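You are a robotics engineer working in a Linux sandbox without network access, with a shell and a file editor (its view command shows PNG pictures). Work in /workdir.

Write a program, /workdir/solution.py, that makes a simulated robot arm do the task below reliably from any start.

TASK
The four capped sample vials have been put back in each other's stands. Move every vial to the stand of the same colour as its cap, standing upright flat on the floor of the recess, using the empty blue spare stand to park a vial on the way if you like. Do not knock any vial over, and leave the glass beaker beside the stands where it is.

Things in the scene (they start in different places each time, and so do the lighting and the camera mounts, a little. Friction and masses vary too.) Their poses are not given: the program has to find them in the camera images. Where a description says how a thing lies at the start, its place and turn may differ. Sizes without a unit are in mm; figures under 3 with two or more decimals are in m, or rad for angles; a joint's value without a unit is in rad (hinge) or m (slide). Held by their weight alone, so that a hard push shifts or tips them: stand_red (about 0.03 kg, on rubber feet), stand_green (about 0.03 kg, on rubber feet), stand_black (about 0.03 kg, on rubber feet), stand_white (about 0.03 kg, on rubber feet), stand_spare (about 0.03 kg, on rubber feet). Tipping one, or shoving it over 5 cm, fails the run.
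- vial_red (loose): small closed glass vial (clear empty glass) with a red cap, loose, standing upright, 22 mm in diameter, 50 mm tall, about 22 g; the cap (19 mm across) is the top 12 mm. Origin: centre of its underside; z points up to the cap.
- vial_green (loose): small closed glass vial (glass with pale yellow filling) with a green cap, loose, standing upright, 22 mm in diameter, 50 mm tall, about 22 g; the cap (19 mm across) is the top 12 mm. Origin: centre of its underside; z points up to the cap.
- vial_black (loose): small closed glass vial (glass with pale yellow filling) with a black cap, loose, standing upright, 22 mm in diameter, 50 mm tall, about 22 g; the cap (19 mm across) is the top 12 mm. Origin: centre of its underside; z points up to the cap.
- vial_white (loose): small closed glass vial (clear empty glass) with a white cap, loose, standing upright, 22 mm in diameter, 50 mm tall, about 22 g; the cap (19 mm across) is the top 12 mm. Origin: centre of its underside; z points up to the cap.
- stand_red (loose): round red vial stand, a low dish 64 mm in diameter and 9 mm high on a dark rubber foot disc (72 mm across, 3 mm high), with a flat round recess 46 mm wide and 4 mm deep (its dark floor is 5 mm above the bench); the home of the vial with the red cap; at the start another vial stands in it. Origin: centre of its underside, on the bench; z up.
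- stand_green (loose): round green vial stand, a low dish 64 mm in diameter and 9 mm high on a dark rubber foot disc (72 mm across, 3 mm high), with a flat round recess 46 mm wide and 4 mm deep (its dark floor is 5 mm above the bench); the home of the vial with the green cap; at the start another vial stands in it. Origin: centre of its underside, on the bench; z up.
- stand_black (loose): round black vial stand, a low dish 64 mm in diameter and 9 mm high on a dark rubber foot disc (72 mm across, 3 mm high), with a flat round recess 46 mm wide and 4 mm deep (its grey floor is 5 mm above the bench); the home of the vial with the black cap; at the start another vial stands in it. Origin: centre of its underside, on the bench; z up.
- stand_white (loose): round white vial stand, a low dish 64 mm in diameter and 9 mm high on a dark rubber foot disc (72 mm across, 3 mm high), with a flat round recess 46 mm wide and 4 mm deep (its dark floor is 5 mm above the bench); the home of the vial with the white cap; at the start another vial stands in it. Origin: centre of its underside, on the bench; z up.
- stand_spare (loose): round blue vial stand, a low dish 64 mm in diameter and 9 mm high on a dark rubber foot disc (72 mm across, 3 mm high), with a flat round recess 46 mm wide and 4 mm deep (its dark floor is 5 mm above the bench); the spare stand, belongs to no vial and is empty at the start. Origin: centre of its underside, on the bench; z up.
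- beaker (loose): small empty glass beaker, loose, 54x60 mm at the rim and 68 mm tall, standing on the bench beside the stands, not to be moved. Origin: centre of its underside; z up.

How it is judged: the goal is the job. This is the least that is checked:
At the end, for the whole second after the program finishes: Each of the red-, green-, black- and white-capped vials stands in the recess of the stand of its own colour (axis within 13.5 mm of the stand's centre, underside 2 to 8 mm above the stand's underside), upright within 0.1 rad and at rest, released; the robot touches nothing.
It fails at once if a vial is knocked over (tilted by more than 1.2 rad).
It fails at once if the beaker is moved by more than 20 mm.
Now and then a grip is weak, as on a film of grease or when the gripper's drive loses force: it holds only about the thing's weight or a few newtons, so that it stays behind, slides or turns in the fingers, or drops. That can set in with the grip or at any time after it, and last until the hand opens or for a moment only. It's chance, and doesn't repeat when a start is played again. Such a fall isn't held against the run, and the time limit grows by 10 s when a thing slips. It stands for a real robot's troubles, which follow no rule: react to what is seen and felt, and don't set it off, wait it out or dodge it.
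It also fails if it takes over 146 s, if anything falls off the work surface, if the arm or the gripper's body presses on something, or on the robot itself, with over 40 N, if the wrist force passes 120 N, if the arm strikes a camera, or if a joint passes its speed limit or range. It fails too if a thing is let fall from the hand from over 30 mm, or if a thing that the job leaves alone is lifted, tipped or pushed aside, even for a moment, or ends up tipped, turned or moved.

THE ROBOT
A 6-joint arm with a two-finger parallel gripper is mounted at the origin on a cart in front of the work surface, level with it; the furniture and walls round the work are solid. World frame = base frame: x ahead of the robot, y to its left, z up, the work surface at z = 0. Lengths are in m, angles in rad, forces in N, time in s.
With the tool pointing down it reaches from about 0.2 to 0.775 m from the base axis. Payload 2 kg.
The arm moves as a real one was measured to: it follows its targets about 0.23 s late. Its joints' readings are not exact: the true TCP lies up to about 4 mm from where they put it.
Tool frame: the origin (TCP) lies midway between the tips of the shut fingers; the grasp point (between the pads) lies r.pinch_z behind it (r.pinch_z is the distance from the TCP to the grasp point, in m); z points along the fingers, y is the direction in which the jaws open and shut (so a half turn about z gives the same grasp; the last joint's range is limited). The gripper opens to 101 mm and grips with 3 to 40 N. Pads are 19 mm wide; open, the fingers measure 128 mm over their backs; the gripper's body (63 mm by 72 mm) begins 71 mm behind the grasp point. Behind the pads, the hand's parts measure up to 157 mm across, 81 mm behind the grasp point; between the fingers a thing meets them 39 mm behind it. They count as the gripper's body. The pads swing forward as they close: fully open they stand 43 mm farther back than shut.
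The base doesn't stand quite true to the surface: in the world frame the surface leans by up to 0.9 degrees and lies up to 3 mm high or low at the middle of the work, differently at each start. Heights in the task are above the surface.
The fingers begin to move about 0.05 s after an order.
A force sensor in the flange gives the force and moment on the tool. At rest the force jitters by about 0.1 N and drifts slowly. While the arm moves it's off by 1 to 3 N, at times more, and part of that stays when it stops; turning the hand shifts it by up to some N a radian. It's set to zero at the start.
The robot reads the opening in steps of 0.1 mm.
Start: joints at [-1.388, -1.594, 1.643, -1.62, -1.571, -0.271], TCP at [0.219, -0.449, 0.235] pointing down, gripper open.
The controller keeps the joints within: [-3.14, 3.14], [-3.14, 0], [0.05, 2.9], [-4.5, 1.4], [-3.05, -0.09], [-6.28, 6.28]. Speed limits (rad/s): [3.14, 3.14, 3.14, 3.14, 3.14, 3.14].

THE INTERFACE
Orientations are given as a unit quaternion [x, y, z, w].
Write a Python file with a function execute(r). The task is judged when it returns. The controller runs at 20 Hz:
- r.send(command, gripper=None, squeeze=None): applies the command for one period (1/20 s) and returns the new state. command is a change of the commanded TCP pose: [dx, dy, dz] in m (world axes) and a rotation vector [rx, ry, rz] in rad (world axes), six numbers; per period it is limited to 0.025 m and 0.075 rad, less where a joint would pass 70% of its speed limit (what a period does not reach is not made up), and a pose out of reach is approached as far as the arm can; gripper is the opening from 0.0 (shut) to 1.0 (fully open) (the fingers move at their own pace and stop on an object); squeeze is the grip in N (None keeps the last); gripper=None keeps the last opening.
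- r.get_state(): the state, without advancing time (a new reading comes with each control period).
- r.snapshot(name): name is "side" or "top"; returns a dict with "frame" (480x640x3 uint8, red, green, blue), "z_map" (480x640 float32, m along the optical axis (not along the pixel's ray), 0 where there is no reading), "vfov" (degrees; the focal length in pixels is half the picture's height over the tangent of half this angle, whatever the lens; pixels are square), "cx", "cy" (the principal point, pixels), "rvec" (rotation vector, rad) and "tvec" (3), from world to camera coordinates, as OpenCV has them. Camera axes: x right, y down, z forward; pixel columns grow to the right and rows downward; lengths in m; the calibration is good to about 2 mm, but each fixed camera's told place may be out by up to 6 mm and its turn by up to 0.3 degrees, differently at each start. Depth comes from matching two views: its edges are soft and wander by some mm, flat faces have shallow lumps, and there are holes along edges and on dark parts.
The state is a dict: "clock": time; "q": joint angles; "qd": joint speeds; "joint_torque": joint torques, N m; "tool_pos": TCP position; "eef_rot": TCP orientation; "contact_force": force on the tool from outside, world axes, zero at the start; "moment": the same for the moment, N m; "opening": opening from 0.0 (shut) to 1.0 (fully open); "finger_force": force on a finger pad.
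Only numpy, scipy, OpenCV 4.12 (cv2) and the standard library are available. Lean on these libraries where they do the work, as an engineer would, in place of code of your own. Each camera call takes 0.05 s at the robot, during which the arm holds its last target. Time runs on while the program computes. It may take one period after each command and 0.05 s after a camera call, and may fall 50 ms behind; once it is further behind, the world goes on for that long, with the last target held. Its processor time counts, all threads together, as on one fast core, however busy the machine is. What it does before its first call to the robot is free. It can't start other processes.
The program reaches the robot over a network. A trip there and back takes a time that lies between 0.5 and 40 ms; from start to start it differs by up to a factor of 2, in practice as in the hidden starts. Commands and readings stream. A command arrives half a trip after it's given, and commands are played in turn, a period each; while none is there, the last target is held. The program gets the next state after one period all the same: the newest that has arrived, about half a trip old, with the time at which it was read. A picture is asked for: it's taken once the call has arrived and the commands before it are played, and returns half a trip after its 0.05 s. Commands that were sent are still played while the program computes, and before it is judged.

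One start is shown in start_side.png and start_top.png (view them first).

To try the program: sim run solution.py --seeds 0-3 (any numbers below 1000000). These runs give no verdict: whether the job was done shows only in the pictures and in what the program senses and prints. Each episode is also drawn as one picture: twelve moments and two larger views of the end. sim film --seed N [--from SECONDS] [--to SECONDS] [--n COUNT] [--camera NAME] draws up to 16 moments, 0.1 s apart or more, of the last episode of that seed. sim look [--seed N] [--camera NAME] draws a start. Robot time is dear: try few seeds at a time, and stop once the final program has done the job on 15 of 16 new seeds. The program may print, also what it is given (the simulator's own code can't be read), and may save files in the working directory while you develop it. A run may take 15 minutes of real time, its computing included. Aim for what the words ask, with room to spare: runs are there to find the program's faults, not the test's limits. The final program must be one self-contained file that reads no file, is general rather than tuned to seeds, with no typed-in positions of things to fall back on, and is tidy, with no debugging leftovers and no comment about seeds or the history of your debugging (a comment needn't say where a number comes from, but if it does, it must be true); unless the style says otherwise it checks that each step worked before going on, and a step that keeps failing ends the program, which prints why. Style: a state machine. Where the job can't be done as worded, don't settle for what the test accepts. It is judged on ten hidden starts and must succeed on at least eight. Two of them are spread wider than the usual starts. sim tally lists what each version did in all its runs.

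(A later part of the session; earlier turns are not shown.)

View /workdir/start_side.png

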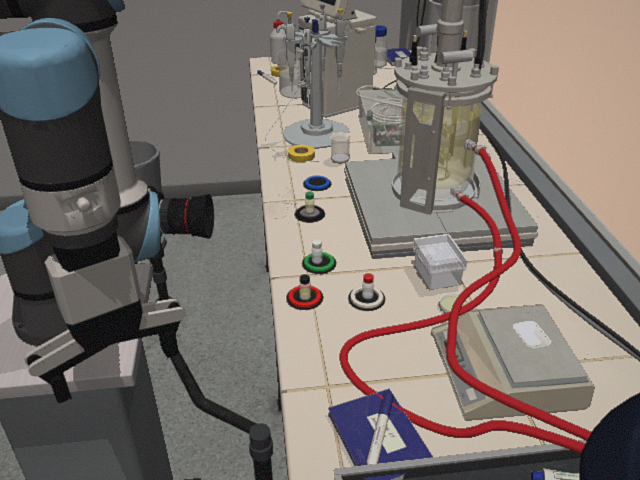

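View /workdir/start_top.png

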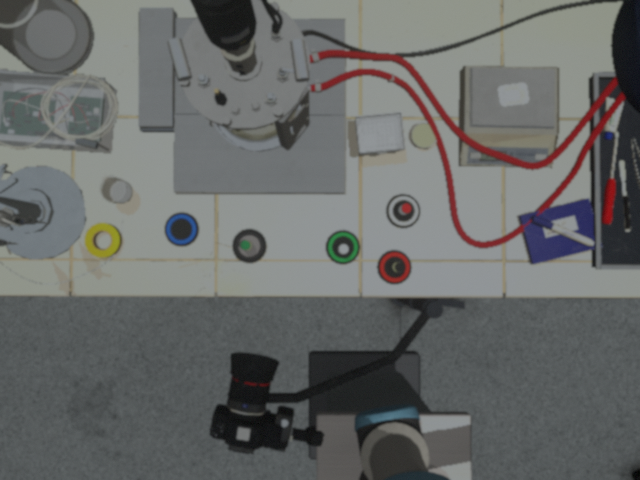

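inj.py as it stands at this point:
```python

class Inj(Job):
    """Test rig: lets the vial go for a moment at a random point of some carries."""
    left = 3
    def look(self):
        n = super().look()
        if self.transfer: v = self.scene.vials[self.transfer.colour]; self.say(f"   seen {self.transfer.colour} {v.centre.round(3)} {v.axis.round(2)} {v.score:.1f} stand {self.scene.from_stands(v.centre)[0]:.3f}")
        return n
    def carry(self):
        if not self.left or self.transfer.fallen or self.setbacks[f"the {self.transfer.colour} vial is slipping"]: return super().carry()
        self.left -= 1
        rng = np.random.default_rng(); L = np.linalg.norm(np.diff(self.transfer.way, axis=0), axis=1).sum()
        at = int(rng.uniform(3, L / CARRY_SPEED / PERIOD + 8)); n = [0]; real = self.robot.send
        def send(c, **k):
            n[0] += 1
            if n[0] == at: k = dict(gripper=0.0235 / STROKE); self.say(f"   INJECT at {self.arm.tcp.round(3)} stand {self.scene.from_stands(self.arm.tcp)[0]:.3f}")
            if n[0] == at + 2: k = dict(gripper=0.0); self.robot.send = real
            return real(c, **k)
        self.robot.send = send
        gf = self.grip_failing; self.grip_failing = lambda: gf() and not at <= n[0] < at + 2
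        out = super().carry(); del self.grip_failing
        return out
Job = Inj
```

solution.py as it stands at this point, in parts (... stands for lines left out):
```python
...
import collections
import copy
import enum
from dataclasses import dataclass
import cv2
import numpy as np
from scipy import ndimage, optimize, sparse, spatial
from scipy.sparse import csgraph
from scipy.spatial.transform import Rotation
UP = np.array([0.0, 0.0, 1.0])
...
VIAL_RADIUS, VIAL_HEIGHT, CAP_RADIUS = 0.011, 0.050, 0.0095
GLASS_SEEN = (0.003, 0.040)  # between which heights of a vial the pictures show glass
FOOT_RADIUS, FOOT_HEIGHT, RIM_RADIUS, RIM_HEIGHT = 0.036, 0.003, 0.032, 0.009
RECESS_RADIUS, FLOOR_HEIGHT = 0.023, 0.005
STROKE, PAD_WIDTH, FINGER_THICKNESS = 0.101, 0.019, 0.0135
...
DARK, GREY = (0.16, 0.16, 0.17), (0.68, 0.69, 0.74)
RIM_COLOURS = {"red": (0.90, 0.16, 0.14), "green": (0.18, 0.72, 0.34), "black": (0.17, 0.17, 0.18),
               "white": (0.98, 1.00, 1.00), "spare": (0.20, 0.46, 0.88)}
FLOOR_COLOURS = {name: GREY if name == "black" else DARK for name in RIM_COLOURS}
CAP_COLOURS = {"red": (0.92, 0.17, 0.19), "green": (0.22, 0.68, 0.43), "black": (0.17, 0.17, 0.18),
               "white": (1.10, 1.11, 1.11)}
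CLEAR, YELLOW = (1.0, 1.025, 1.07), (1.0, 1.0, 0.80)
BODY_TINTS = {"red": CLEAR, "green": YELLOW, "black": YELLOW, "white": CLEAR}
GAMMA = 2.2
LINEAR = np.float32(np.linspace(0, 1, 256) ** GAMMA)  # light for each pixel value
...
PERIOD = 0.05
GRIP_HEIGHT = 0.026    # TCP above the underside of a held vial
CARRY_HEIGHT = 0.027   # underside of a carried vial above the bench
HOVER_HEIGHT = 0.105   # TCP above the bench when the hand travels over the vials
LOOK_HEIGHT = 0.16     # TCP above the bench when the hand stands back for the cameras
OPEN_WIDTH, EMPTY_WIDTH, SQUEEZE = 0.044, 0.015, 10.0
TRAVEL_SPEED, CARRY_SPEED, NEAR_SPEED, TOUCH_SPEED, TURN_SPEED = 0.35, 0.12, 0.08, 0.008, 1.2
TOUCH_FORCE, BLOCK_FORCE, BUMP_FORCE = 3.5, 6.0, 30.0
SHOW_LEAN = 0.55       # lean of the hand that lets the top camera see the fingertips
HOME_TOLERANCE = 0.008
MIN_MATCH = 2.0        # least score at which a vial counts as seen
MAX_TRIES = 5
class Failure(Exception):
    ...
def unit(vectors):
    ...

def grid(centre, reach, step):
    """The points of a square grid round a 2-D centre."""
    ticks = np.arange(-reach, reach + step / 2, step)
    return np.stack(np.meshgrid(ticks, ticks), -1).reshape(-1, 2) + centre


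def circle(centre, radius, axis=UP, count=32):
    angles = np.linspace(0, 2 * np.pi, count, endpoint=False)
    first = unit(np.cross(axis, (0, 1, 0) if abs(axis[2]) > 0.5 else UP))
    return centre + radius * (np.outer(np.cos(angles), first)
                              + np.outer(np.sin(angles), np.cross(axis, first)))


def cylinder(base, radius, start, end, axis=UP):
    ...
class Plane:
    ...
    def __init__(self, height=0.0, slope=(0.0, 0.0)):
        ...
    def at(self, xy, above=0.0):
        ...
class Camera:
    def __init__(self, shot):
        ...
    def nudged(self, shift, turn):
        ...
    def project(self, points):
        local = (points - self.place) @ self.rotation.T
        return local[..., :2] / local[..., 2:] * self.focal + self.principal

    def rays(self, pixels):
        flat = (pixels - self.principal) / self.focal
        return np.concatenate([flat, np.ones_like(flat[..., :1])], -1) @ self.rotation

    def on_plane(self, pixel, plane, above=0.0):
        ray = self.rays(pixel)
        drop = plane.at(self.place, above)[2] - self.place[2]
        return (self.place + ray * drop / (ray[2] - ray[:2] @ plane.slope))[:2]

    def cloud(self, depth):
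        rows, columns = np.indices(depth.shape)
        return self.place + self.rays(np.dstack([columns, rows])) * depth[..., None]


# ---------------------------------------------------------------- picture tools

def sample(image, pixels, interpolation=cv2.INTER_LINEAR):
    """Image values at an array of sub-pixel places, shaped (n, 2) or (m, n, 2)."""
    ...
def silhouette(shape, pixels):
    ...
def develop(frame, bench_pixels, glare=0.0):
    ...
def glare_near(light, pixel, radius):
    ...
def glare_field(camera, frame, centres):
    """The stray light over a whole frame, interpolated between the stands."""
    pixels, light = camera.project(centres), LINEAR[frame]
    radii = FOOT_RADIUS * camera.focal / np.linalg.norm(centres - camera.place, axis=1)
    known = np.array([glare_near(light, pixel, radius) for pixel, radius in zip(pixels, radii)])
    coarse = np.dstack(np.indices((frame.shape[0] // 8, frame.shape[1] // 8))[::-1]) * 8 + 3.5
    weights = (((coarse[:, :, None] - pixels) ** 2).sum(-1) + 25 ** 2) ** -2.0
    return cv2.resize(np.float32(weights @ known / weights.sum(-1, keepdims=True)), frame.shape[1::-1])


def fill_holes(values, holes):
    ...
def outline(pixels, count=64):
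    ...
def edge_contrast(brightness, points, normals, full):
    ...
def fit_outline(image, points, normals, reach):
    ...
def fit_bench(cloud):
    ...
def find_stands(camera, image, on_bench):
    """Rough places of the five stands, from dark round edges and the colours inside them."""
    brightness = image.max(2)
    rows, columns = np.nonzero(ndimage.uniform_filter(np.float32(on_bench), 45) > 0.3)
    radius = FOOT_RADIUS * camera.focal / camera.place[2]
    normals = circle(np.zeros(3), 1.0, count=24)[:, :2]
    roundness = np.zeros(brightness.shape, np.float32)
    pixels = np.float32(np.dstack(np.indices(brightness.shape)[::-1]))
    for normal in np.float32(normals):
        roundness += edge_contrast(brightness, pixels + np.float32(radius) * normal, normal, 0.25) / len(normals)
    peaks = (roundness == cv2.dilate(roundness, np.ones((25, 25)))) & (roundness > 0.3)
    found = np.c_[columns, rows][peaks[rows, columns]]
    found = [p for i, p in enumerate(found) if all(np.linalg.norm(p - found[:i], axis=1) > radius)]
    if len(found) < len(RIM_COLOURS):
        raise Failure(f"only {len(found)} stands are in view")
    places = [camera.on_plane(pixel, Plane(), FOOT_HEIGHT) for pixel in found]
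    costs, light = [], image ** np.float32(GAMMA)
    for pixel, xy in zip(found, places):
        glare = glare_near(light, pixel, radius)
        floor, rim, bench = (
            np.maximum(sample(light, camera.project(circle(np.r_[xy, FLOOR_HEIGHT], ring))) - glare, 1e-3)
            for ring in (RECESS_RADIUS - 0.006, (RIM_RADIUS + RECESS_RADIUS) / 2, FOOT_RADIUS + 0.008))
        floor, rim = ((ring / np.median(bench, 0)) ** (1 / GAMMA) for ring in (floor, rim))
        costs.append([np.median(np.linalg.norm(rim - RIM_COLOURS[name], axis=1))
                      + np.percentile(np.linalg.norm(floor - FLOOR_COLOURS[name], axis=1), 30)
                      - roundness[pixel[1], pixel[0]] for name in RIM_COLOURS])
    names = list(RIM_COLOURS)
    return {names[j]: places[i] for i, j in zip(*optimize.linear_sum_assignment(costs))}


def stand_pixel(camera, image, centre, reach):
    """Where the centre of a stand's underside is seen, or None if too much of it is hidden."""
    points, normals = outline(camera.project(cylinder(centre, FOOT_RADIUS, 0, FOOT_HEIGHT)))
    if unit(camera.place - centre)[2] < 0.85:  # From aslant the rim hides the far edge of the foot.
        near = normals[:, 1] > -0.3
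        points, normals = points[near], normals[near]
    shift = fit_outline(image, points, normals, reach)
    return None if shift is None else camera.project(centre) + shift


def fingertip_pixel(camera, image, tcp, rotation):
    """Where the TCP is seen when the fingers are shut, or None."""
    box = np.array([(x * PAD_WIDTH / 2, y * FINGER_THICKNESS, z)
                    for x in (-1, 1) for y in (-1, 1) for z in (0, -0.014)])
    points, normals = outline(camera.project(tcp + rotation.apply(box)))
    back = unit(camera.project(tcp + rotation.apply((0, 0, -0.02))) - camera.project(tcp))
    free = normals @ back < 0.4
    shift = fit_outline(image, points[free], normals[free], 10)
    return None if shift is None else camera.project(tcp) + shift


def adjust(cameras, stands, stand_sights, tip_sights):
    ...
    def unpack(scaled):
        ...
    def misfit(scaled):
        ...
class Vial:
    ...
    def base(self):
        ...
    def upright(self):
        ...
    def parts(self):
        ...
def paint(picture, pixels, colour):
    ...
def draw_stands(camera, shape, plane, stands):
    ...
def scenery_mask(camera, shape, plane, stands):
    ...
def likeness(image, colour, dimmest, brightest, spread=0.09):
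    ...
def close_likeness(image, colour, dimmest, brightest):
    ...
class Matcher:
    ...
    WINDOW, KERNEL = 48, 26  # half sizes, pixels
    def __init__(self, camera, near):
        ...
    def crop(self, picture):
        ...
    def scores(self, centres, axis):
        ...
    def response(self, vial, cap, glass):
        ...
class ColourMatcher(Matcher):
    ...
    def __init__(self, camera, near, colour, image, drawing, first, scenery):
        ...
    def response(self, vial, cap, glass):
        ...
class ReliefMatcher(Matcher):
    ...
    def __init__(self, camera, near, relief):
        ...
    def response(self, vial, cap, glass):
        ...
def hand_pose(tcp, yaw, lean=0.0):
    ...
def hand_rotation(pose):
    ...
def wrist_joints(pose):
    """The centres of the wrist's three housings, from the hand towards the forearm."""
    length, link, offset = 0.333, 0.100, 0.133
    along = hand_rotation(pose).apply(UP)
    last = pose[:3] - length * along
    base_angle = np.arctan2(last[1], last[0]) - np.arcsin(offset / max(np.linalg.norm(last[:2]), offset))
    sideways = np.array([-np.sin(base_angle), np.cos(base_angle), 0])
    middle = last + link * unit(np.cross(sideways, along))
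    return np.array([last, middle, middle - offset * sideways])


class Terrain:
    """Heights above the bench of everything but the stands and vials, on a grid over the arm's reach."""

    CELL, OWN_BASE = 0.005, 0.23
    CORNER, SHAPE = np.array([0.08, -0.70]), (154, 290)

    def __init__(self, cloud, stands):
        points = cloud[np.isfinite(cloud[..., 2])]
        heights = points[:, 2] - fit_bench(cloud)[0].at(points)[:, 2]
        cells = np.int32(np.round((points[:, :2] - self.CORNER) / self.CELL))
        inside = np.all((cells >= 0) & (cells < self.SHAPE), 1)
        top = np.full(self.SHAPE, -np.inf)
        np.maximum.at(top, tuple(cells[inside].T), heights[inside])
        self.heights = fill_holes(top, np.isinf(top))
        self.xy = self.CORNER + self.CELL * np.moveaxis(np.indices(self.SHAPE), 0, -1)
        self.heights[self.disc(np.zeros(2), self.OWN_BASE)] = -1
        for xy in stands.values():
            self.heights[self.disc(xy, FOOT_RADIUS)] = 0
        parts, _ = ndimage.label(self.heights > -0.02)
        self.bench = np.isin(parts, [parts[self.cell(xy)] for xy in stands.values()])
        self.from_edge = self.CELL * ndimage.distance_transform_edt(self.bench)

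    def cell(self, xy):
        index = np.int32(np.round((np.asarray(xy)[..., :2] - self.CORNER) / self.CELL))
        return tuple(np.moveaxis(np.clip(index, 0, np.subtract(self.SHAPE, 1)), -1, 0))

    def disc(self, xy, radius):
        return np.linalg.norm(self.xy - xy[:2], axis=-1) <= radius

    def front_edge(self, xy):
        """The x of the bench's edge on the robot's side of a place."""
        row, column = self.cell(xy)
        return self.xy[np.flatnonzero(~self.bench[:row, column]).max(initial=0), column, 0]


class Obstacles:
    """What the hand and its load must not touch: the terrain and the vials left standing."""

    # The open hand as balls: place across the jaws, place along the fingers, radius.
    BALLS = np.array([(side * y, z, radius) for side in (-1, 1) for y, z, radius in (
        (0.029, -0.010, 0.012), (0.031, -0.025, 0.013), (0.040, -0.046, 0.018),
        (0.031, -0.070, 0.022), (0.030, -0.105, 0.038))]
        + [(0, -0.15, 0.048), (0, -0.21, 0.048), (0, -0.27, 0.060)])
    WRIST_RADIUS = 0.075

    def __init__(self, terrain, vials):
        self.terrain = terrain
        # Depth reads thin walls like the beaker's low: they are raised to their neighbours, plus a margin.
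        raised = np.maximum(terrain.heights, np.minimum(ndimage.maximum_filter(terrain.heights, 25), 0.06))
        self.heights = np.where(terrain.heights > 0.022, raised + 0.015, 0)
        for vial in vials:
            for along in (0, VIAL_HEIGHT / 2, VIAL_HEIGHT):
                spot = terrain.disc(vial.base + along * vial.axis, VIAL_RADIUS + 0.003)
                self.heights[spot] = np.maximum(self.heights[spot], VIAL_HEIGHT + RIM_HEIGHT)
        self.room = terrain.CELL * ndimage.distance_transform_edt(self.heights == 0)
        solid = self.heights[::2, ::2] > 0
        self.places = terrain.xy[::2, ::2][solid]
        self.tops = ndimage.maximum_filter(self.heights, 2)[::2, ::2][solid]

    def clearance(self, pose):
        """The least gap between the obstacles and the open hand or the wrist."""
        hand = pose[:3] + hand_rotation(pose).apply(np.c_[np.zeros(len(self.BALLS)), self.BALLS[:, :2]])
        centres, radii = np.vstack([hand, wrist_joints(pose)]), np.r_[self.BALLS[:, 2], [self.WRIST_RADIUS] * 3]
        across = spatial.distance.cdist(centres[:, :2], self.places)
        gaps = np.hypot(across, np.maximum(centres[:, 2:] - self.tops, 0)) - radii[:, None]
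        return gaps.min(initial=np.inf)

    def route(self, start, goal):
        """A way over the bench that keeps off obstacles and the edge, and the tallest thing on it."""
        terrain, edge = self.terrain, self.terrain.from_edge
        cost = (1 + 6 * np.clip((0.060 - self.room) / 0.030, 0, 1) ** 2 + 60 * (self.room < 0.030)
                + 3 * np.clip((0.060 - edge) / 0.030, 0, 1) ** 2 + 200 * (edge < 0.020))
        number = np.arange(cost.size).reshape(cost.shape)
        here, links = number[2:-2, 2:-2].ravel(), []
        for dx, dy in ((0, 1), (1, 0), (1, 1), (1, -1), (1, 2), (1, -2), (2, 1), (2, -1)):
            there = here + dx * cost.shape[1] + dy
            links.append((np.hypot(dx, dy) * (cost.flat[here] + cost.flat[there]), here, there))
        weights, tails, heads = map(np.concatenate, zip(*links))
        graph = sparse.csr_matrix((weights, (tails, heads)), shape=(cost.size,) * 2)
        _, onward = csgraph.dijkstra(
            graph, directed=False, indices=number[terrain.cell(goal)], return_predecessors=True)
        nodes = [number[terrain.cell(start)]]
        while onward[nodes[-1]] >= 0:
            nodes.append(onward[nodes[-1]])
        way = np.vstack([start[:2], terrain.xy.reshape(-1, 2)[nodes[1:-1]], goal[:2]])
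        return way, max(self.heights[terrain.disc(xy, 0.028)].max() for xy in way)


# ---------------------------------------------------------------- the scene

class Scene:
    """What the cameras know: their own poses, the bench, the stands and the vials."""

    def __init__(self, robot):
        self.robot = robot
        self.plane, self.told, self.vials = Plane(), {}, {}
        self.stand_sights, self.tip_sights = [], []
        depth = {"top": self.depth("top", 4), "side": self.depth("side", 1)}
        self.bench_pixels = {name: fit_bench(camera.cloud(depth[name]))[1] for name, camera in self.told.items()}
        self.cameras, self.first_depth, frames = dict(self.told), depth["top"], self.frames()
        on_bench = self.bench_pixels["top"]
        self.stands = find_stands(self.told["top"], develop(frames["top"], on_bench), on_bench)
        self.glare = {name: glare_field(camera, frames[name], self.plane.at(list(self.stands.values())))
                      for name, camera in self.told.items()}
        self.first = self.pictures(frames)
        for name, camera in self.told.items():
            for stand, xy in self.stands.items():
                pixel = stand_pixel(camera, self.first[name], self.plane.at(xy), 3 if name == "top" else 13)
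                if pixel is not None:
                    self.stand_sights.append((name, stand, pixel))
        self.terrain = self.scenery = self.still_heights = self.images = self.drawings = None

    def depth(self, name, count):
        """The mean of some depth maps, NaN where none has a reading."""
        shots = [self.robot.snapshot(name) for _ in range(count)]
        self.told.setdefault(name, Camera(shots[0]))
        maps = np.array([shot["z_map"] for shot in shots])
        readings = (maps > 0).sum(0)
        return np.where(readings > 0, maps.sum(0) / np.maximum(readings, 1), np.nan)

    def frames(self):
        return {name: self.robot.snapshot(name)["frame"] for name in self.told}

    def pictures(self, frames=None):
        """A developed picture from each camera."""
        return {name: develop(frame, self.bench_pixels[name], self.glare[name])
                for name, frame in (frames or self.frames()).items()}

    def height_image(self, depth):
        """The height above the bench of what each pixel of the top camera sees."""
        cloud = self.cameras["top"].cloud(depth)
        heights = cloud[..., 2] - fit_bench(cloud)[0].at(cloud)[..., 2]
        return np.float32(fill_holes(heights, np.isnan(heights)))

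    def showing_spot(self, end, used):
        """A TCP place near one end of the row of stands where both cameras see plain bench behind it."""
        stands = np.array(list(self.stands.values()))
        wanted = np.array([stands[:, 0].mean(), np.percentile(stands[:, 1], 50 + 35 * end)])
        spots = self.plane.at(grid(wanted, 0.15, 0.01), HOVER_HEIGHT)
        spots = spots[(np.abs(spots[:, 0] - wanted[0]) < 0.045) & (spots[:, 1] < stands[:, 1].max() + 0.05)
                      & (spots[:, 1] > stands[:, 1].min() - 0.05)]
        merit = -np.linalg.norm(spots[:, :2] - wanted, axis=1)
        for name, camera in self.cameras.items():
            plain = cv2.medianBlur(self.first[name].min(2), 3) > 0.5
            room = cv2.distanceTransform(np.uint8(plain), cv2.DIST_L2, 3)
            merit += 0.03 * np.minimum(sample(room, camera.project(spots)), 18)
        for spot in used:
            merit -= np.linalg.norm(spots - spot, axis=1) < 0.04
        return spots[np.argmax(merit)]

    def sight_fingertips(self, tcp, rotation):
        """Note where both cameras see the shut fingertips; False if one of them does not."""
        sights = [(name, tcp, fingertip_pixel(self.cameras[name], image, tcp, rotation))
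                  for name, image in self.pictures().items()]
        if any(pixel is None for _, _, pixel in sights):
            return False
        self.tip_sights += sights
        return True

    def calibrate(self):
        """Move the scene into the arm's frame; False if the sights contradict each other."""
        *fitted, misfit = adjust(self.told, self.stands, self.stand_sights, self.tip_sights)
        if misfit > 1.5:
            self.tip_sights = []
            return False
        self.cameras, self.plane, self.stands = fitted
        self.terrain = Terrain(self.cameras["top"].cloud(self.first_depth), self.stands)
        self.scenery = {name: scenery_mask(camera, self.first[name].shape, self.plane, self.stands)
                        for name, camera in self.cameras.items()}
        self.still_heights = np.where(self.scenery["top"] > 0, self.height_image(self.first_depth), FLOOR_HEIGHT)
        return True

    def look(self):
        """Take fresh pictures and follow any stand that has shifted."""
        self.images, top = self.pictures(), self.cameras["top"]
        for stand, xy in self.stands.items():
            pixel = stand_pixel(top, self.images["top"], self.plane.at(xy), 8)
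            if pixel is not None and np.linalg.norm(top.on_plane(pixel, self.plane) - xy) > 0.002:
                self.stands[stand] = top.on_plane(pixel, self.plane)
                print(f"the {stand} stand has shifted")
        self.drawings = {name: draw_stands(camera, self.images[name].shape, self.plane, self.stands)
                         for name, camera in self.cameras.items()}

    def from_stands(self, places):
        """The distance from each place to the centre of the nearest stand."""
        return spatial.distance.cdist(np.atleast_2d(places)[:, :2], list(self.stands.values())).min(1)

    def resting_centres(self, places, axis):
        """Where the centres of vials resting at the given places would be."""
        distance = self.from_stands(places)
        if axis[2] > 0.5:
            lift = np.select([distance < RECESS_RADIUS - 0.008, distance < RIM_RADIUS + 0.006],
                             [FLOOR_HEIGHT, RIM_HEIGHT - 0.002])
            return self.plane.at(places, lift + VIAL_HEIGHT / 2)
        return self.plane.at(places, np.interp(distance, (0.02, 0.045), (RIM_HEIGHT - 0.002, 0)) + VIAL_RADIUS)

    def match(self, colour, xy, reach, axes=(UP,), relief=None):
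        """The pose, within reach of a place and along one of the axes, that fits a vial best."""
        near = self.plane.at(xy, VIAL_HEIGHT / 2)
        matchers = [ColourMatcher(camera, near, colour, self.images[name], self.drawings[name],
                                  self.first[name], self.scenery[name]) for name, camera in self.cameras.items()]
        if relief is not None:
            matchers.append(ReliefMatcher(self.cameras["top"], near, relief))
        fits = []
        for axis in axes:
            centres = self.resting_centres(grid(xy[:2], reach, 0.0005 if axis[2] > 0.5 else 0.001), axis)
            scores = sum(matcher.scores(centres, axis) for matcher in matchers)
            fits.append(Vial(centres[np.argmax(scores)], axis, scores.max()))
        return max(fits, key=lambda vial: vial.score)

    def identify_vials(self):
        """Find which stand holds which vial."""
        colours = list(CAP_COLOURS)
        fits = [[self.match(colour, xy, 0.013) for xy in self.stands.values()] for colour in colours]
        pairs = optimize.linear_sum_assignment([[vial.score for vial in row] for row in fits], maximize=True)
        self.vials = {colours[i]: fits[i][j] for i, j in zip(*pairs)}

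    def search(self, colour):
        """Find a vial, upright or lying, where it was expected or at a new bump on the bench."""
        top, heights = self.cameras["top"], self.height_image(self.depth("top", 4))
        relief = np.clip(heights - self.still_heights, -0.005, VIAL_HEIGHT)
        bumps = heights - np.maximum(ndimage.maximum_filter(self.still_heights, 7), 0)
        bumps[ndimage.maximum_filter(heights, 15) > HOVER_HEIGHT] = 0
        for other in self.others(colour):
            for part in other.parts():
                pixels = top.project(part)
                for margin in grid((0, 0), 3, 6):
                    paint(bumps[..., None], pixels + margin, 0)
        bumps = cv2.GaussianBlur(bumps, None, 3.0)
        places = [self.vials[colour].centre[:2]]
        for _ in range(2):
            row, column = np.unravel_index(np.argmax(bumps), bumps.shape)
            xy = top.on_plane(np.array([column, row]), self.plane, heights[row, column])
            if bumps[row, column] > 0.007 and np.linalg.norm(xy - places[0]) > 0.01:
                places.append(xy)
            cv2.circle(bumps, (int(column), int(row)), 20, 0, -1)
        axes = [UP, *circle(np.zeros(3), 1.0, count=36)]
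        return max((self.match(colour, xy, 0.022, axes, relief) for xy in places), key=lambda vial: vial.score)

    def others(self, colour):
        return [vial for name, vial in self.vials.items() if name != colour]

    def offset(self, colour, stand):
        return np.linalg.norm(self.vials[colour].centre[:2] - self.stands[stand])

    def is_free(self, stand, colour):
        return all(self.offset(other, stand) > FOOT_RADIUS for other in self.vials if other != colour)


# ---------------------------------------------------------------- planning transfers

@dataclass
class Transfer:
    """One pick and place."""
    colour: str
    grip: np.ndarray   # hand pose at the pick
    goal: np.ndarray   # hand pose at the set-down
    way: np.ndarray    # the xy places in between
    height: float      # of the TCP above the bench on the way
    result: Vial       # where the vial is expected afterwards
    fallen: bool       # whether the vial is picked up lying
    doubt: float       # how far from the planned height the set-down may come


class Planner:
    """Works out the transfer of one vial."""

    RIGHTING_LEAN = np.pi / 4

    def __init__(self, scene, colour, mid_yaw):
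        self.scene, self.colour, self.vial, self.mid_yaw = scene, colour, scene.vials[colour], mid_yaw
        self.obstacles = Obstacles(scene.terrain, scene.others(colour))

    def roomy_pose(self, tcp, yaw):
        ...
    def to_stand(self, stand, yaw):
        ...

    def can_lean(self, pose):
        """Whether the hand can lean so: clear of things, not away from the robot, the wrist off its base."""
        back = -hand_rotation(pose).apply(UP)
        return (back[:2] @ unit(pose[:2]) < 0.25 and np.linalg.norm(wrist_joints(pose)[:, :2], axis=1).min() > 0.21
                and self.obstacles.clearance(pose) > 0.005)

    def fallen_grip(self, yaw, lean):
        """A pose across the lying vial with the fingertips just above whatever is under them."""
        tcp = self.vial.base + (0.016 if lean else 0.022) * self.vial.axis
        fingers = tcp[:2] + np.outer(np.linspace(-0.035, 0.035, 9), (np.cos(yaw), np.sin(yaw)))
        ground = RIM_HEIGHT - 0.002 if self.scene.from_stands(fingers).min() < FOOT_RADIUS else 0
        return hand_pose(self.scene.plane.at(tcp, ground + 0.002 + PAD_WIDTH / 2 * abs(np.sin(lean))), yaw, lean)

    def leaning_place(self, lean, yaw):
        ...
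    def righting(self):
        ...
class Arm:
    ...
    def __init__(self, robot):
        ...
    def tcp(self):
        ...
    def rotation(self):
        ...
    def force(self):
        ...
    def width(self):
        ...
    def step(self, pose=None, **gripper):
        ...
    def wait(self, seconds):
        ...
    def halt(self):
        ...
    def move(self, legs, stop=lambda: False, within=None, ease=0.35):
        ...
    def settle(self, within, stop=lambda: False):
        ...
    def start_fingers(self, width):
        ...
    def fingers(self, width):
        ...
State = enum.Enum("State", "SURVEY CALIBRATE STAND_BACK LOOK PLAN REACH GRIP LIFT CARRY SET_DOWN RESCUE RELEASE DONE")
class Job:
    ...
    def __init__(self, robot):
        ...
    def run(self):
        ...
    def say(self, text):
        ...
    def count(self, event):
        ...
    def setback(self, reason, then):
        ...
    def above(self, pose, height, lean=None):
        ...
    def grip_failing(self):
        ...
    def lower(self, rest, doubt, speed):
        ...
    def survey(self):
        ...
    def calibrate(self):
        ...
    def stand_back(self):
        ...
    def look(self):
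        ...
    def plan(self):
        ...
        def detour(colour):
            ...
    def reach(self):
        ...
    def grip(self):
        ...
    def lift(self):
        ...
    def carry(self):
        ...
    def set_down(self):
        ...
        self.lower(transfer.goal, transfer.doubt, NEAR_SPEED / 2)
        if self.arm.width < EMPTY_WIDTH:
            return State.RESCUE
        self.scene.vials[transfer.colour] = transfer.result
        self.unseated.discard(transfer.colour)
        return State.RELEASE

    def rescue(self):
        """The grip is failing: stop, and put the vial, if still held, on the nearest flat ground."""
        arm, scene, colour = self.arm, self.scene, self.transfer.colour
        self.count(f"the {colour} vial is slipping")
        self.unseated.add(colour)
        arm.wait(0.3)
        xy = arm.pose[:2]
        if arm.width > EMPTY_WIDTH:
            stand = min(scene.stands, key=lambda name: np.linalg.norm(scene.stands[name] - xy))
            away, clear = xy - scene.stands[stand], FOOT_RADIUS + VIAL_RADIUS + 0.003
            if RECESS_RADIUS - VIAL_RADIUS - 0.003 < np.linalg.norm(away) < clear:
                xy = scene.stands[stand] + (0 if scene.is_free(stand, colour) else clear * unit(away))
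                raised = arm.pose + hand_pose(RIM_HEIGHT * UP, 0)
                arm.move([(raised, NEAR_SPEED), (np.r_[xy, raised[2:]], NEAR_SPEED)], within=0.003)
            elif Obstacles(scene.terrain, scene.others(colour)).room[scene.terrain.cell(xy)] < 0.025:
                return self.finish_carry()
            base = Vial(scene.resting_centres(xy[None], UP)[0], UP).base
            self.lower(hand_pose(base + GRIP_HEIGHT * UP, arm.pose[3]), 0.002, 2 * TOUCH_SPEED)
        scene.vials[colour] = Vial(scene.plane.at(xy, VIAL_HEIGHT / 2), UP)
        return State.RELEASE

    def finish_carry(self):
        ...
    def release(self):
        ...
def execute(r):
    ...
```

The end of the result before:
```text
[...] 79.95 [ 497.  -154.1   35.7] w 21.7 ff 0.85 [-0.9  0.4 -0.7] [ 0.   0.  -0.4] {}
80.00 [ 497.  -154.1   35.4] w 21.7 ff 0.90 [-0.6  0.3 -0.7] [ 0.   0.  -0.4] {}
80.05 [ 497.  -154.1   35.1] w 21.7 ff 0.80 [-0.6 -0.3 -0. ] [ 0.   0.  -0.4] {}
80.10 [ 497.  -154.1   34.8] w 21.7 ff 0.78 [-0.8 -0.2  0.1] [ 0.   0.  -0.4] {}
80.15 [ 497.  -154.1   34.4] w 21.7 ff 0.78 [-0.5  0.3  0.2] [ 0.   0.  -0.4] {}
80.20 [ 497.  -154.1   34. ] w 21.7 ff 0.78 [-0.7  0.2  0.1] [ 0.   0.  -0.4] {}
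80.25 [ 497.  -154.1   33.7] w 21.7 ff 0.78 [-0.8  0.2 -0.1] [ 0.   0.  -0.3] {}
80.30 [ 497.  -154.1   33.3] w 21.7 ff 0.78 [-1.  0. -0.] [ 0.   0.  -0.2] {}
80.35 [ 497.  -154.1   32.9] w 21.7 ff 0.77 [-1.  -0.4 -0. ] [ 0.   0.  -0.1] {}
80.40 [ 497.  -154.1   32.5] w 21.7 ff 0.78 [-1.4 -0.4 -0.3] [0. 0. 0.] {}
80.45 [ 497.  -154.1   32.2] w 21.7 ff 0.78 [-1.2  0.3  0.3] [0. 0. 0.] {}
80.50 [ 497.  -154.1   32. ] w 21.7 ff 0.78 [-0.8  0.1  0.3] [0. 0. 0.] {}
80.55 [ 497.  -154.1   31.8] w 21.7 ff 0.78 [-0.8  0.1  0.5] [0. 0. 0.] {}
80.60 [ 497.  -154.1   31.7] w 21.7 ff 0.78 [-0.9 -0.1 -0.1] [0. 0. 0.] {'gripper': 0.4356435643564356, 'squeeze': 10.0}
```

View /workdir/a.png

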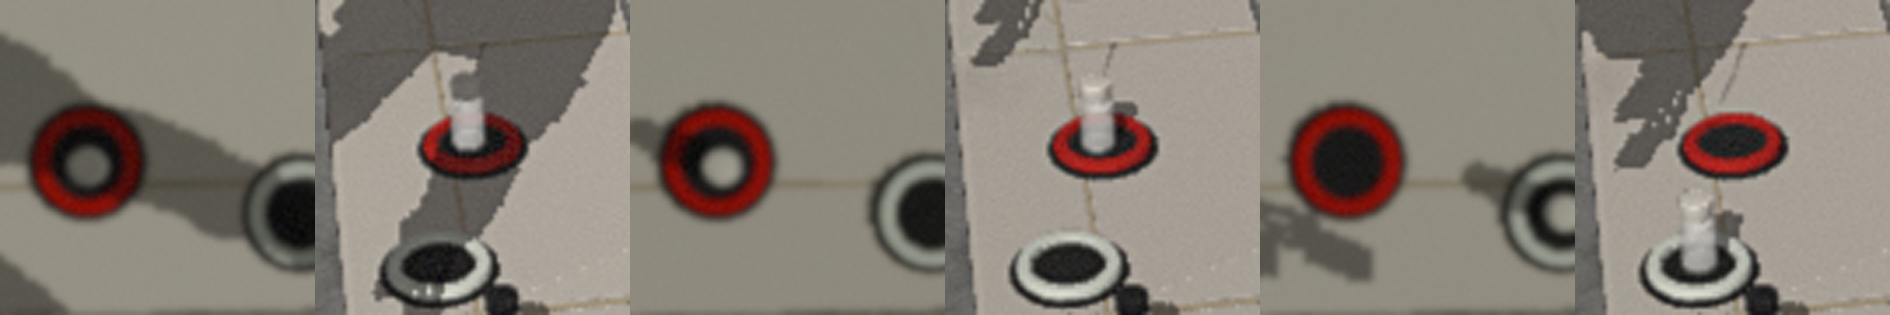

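```bash
cd /workdir; python3 - <<'E'
s=open('part1.py').read()
s=s.replace('''    def on_plane(self, pixel, plane, above=0.0):
        ray = self.rays(pixel)
        drop = plane.at(self.place, above)[2] - self.place[2]
        return (self.place + ray * drop / (ray[2] - ray[:2] @ plane.slope))[:2]

    def cloud(self, depth):
        rows, columns = np.indices(depth.shape)
        return self.place + self.rays(np.dstack([columns, rows])) * depth[..., None]
''','''    def on_plane(self, pixels, plane, above=0.0):
        """The xy places that the pixels see at a height above the bench."""
        rays = self.rays(pixels)
        drop = plane.at(self.place, above)[2] - self.place[2]
        return self.place[:2] + rays[..., :2] * (drop / (rays[..., 2] - rays[..., :2] @ plane.slope))[..., None]

    def cloud(self, depth):
        return self.place + self.rays(all_pixels(depth.shape)) * depth[..., None]
''')
s=s.replace('''def circle(''','''def all_pixels(shape):
    """The (column, row) of every pixel of a picture."""
    return np.float32(np.dstack(np.indices(shape[:2])[::-1]))


def circle(''')
s=s.replace("np.dstack(np.indices((frame.shape[0] // 8, frame.shape[1] // 8))[::-1]) * 8","all_pixels(np.array(frame.shape) // 8) * 8")
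s=s.replace("pixels = np.float32(np.dstack(np.indices(brightness.shape)[::-1]))","pixels = all_pixels(brightness.shape)")
s=s.replace("def stand_pixel(camera, image, centre, reach):","def stand_pixel(camera, image, centre, reach, guess=(0, 0)):")
s=s.replace('''    shift = fit_outline(image, points, normals, reach)
    return None if shift is None else camera.project(centre) + shift
''','''    shift = fit_outline(image, points + guess, normals, reach)
    return None if shift is None else camera.project(centre) + guess + shift


def stand_pixels(camera, image, stands):
    """Where the stands are seen by a camera whose pose is not yet corrected, for those it sees clearly."""
    centres = {name: Plane().at(xy) for name, xy in stands.items()}
    rough = [(stand_pixel(camera, image, centre, 16), camera.project(centre)) for centre in centres.values()]
    shifts = [seen - expected for seen, expected in rough if seen is not None]
    if len(shifts) < 2:
        raise Failure("the stands are not seen clearly")
    pixels = {name: stand_pixel(camera, image, centre, 4, np.median(shifts, 0)) for name, centre in centres.items()}
    return {name: pixel for name, pixel in pixels.items() if pixel is not None}
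''')
s=s.replace("points[free], normals[free], 10)","points[free], normals[free], 11)")
open('part1.py','w').write(s)
s=open('part2.py').read()
a=s.index("        for name, camera in self.told.items():\n            for stand");b=s.index("    def depth(self")
s=s[:a]+'''        self.stand_sights = [(name, stand, pixel) for name, camera in self.told.items()
                             for stand, pixel in stand_pixels(camera, self.first[name], self.stands).items()]
        self.terrain = self.scenery = self.still_heights = self.over_bench = self.images = self.drawings = None

'''+s[b:]
s=s.replace("self.plane, self.told, self.vials = Plane(), {}, {}\n        self.stand_sights, self.tip_sights = [], []","self.plane, self.told, self.vials, self.tip_sights = Plane(), {}, {}, []")
s=s.replace('''self.height_image(self.first_depth), FLOOR_HEIGHT)
''','''self.height_image(self.first_depth), FLOOR_HEIGHT)
        places = self.cameras["top"].on_plane(all_pixels(self.first_depth.shape), self.plane)
        self.over_bench = self.terrain.bench[self.terrain.cell(places)]
''')
s=s.replace("bumps[ndimage.maximum_filter(heights, 15) > HOVER_HEIGHT] = 0","bumps[~self.over_bench | (ndimage.maximum_filter(heights, 15) > HOVER_HEIGHT)] = 0")
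s=s.replace('''        return max((self.match(colour, xy, 0.022, axes, relief) for xy in places), key=lambda vial: vial.score)
''','''        expected, *elsewhere = (self.match(colour, xy, 0.022, axes, relief) for xy in places)
        best = max(elsewhere, key=lambda vial: vial.score, default=expected)
        near = np.linalg.norm(best.centre - expected.centre) < VIAL_HEIGHT
        return best if best.score > expected.score + (0 if near or expected.score < MIN_MATCH else 2) else expected
''')
s=s.replace('''    def clearance(self, pose):
        """The least gap between the obstacles and the open hand or the wrist."""
        hand = pose[:3] + hand_rotation(pose).apply(np.c_[np.zeros(len(self.BALLS)), self.BALLS[:, :2]])
        centres, radii = np.vstack([hand, wrist_joints(pose)]), np.r_[self.BALLS[:, 2], [self.WRIST_RADIUS] * 3]
        across = spatial.distance.cdist(centres[:, :2], self.places)
        gaps = np.hypot(across, np.maximum(centres[:, 2:] - self.tops, 0)) - radii[:, None]
        return gaps.min(initial=np.inf)
''','''    def gap(self, centres, radii):
        """The least gap between the obstacles and some balls."""
        across = spatial.distance.cdist(centres[:, :2], self.places)
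        return np.min(np.hypot(across, np.maximum(centres[:, 2:] - self.tops, 0)) - radii, initial=np.inf)

    def clearance(self, pose):
        """The least gap between the obstacles and the open hand."""
        centres = pose[:3] + hand_rotation(pose).apply(np.c_[np.zeros(len(self.BALLS)), self.BALLS[:, :2]])
        return self.gap(centres, self.BALLS[:, 2:])
''').replace("\n    WRIST_RADIUS = 0.075","")
a=s.index("        back = -hand_rotation(pose).apply(UP)");b=s.index("    def fallen_grip")
s=s[:a]+'''        back, wrist = -hand_rotation(pose).apply(UP), wrist_joints(pose)
        return (back[:2] @ unit(pose[:2]) < 0.25 and np.linalg.norm(wrist[:, :2], axis=1).min() > 0.21
                and min(self.obstacles.clearance(pose), self.obstacles.gap(wrist, self.WRIST_RADIUS)) > 0.005)

'''+s[b:]
s=s.replace("    RIGHTING_LEAN = np.pi / 4\n","    RIGHTING_LEAN, WRIST_RADIUS = np.pi / 4, 0.075\n")
open('part2.py','w').write(s)
E
cat part1.py part2.py > solution.py; python3 t6.py | head -20 | grep hard
cat > inj2.py <<'E'

class Inj(Verb):
    """Test rig: topples two vials on the bench, one after the other, and lets the job recover each."""
    rng = np.random.default_rng()
    def run(self):
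        st = State.SURVEY
        def until(st, cond):
            while not (st is State.PLAN and cond()): st = getattr(self, st.name.lower())()
        until(st, lambda: True)
        arm, sc = self.arm, self.scene
        for c, a in zip(self.rng.permutation(['red', 'green', 'black']), (self.rng.uniform(-.8, .8), self.rng.uniform(1, 5.3))):
            p = Planner(sc, c, self.mid_yaw); t = p.to_stand('spare', arm.pose[3])
            xy, _ = p.leaning_place(.6, self.mid_yaw)
            yaw = self.mid_yaw + (a - self.mid_yaw) % np.pi - np.pi / 2; lean = .6 * np.sign(np.sin(yaw - a))
            t.goal = hand_pose(sc.plane.at(xy, .031), yaw, lean); t.way, _ = p.obstacles.route(t.grip, t.goal); t.height = .09
            if not p.obstacles.gap(wrist_joints(t.goal), .07) > .01: self.say('skip'); continue
            self.transfer = t; self.reach(); self.grip(); self.lift(); self.carry()
            arm.move([(t.goal, .05)], within=.001); sc.vials[c] = Vial(sc.plane.at(xy, .025), UP); self.say(f'   LAID {c} at {xy.round(3)} heading {a:.2f}')
            until(State.RELEASE, lambda: sc.vials[c].upright)
Job = Inj
E
cat solution.py verb.py inj2.py wrap.py > dev.py; sim run dev.py --seeds 34,37
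```

```text
hard/10.pkl 0.77 n 12 worst -0.39 margin 1.09 sights 10 res 0.09 [ 0.49 -0.09  0.11] [0.46 0.27 0.11]
hard/15.pkl 0.75 n 9 worst -0.61 margin 0.93 sights 10 res 0.20 [0.54 0.07 0.1 ] [0.46 0.39 0.11]
hard/20.pkl 0.72 n 17 worst -0.47 margin 0.91 sights 9 res 0.12 [ 0.53 -0.02  0.11] [0.53 0.16 0.1 ]
hard/25.pkl 0.76 n 13 worst -0.40 margin 1.07 sights 10 res 0.25 [ 0.46 -0.17  0.11] [0.53 0.24 0.11]
hard/29.pkl 0.69 n 14 worst -0.19 margin 1.13 sights 10 res 0.09 [ 0.52 -0.07  0.11] [0.49 0.21 0.1 ]
hard/33.pkl 0.7 n 11 worst -0.60 margin 0.96 sights 10 res 0.18 [ 0.48 -0.02  0.1 ] [0.54 0.36 0.1 ]
hard/35.pkl 0.69 n 10 worst -0.56 margin 1.07 sights 10 res 0.14 [ 0.46 -0.04  0.1 ] [0.5  0.36 0.1 ]
hard/41.pkl 0.75 n 8 worst -0.50 margin 1.00 sights 10 res 0.14 [ 0.46 -0.07  0.11] [0.53 0.2  0.1 ]
hard/44.pkl 0.78 n 11 worst -0.67 margin 0.98 sights 10 res 0.20 [0.47 0.07 0.11] [0.55 0.43 0.1 ]
hard/49.pkl 0.71 n 11 worst -0.53 margin 1.09 sights 10 res 0.12 [ 0.48 -0.08  0.1 ] [0.51 0.38 0.11]
seed 34: ran (21.66 s, 2.7 s of it while the program computed)
  peaks (forces smoothed over 0.04 s; joint_speed as a share of its limit): {'wrist_N': 11.44, 'joint_speed': 0.46}
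  printed:
       8.0 s     height 0.090 clear 0.055 0.033 room 0.095 edge 0.110
      14.8 s     LAID black at [0.512 0.048] heading -0.22
      14.8 s     release 0.5 w 20.7
      19.2 s  the black vial lies on its side and may be rolling
      19.2 s     seen black [0.59  0.105 0.008] [ 0.5  -0.87  0.  ] 4.8 off 80.4
      19.2 s     seen black [0.59  0.106 0.008] [ 0.5  -0.87  0.  ] 5.0 off 80.3
      19.2 s  picking up the fallen black vial
    stopped: the fingers have no room round the fallen black vial
    data/r_576585504
seed 37: ran (87.98 s, 6.02 s of it while the program computed)
  peaks (forces smoothed over 0.04 s; joint_speed as a share of its limit): {'wrist_N': 13.16, 'joint_speed': 0.61}
  printed:
       7.4 s     height 0.090 clear 0.073 0.080 room 0.100 edge 0.055
      16.2 s     LAID red at [ 0.529 -0.057] heading -0.74
      16.2 s     release 0.7 w 21.0
      20.9 s  the red vial lies on its side and may be rolling
      20.9 s     seen red [ 0.544 -0.064  0.013] [ 0.77 -0.64  0.  ] 5.7 off 81.3
      20.9 s     seen red [ 0.544 -0.063  0.013] [ 0.77 -0.64  0.  ] 5.5 off 82.1
      20.9 s  picking up the fallen red vial
      20.9 s     height 0.105 clear 0.072 0.081 room 0.108 edge 0.145
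      34.0 s     release 0.1 w 21.3
      36.8 s     seen red [ 0.543 -0.062  0.013] [-0. -1.  0.] 5.1 off 82.7
      36.8 s  picking up the fallen red vial
      36.8 s     height 0.105 clear 0.077 0.013 room 0.104 edge 0.150
      50.8 s     release -3.1 w 21.6
      54.0 s     seen red [ 0.545 -0.065  0.027] [0. 0. 1.] 7.1 off 80.8
      54.0 s     height 0.090 clear 0.079 0.091 room 0.091 edge 0.065
      63.3 s     LAID black at [0.466 0.367] heading 3.93
      63.3 s     release 0.6 w 21.0
      67.6 s  the black vial lies on its side and may be rolling
      67.6 s     seen black [0.45  0.347 0.007] [-0.77 -0.64  0.  ] 4.8 off 63.1
      67.6 s     seen black [0.45  0.347 0.007] [-0.77 -0.64  0.  ] 4.3 off 63.1
      67.6 s  picking up the fallen black vial
      67.6 s     height 0.105 clear 0.062 0.045 room 0.089 edge 0.060
      82.6 s     release -1.4 w 21.3
      85.7 s     seen black [0.47  0.367 0.021] [0. 0. 1.] 4.9 off 81.8
    data/r_576645036
seed 34 drawn, picture: /workdir/pics/film_27_34.png
seed 37 drawn, picture: /workdir/pics/film_27_37.png
2 run
```

```bash
cd /workdir; sed -e 's/class Inj(Job)/class Inj(Verb)/' -e 's/at + 2/at + 1/g' -e 's/0.0235/0.0226/' -e 's/left = 3/left = 4/' inj.py | python3 -c "
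import sys,re
s=sys.stdin.read()
a=s.index('    def look');b=s.index('    def carry')
s=s[:a]+'''    def rescue(self):
        if self.left == 1 and self.arm.width > EMPTY_WIDTH: self.count(f'the {self.transfer.colour} vial is slipping'); self.arm.wait(.3); self.say('   FORCED finish_carry'); return self.finish_carry()
        return super().rescue()
'''+s[b:]
print(s)" > inj3.py; cat solution.py verb.py inj3.py wrap.py > dev.py; sim run dev.py --seeds 10
```

```text
seed 10: ran (139.32 s, 7.77 s of it while the program computed)
  peaks (forces smoothed over 0.04 s; joint_speed as a share of its limit): {'wrist_N': 24.99, 'joint_speed': 0.48}
  printed:
       7.5 s  moving the red vial to the spare stand
       7.5 s     height 0.053 clear 0.057 0.026 room 0.070 edge 0.110
      13.0 s     INJECT at [0.515 0.266 0.055] stand 0.047
      13.1 s  the red vial is slipping
      14.8 s     release 16.5 w 18.0
      16.9 s     seen red [0.515 0.228 0.032] [0. 0. 1.] 10.9 off 9.5
      16.9 s  moving the black vial to the black stand
      16.9 s     height 0.053 clear 0.036 0.052 room 0.052 edge 0.045
      23.2 s     INJECT at [0.456 0.254 0.055] stand 0.069
      23.3 s  the black vial is slipping
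      23.6 s     release 22.0 w 0.3
      27.3 s  the black vial lies on its side and may be rolling
      27.3 s     seen black [0.432 0.314 0.013] [0.17 0.98 0.  ] 3.2 off 88.7
      27.3 s     seen black [0.431 0.314 0.013] [0.17 0.98 0.  ] 3.2 off 89.6
      27.3 s  picking up the fallen black vial
      27.3 s     height 0.105 clear 0.058 0.010 room 0.067 edge 0.030
      40.6 s     release -0.2 w 21.4
      44.5 s  the black vial lies on its side and may be rolling
      44.5 s     seen black [0.474 0.414 0.013] [-0.77  0.64  0.  ] 3.4 off 82.9
      44.5 s     seen black [0.474 0.414 0.013] [-0.77  0.64  0.  ] 3.5 off 82.9
      44.5 s  picking up the fallen black vial
      44.5 s     height 0.105 clear 0.020 0.043 room 0.064 edge 0.076
      58.7 s     release -3.9 w 21.3
      61.8 s     seen black [0.475 0.415 0.027] [0. 0. 1.] 5.7 off 83.3
      61.8 s  moving the red vial to the red stand
      61.8 s     height 0.053 clear 0.038 0.046 room 0.090 edge 0.105
      69.9 s     release 0.1 w 21.0
      72.1 s     seen red [0.507 0.134 0.032] [0. 0. 1.] 12.1 off 0.7
      72.1 s  moving the black vial to the black stand
      72.1 s     height 0.053 clear 0.032 0.036 room 0.064 edge 0.076
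      76.7 s  the black vial is slipping
      78.0 s     release -6.4 w 22.0
      80.3 s     seen black [0.477 0.414 0.027] [0. 0. 1.] 6.2 off 81.7
      80.3 s  moving the black vial to the black stand
      80.3 s     height 0.053 clear 0.031 0.036 room 0.064 edge 0.076
      88.1 s     release -0.0 w 21.0
      90.4 s     seen black [0.518 0.343 0.032] [0. 0. 1.] 9.4 off 2.0
      90.4 s  moving the green vial to the spare stand
      90.4 s     height 0.053 clear 0.086 0.037 room 0.050 edge 0.045
      97.6 s     INJECT at [ 0.54  -0.084  0.054] stand 0.086
      97.7 s  the green vial is slipping
      98.0 s     FORCED finish_carry
     103.2 s     release 16.1 w 18.0
     105.3 s     seen green [0.515 0.219 0.032] [0. 0. 1.] 12.0 off 0.7
     105.3 s  moving the white vial to the white stand
     105.3 s     height 0.053 clear 0.151 0.089 room 0.111 edge 0.060
     111.8 s     INJECT at [ 0.509 -0.167  0.054] stand 0.018
     111.9 s  the white vial is slipping
     113.2 s     release 21.2 w 17.2
     115.3 s     seen white [ 0.509 -0.186  0.031] [0. 0. 1.] 9.6 off 1.6
     115.3 s  moving the green vial to the green stand
     115.3 s     height 0.053 clear 0.037 0.113 room 0.050 edge 0.045
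     125.7 s     release 0.3 w 21.1
     127.8 s     seen green [ 0.462 -0.048  0.031] [0. 0. 1.] 13.6 off 1.0
     127.8 s  moving the white vial to the white stand
     127.8 s     height 0.053 clear 0.088 0.089 room 0.111 edge 0.110
     134.7 s     release 0.2 w 20.7
     137.0 s     seen white [ 0.508 -0.184  0.031] [0. 0. 1.] 10.0 off 1.0
     137.0 s  done: every vial stands in its own stand (mm off centre: red 1.1, green 1.5, black 2.0, white 1.0)
    data/r_786499681
seed 10 drawn, picture: /workdir/pics/film_28_10.png
1 run
```

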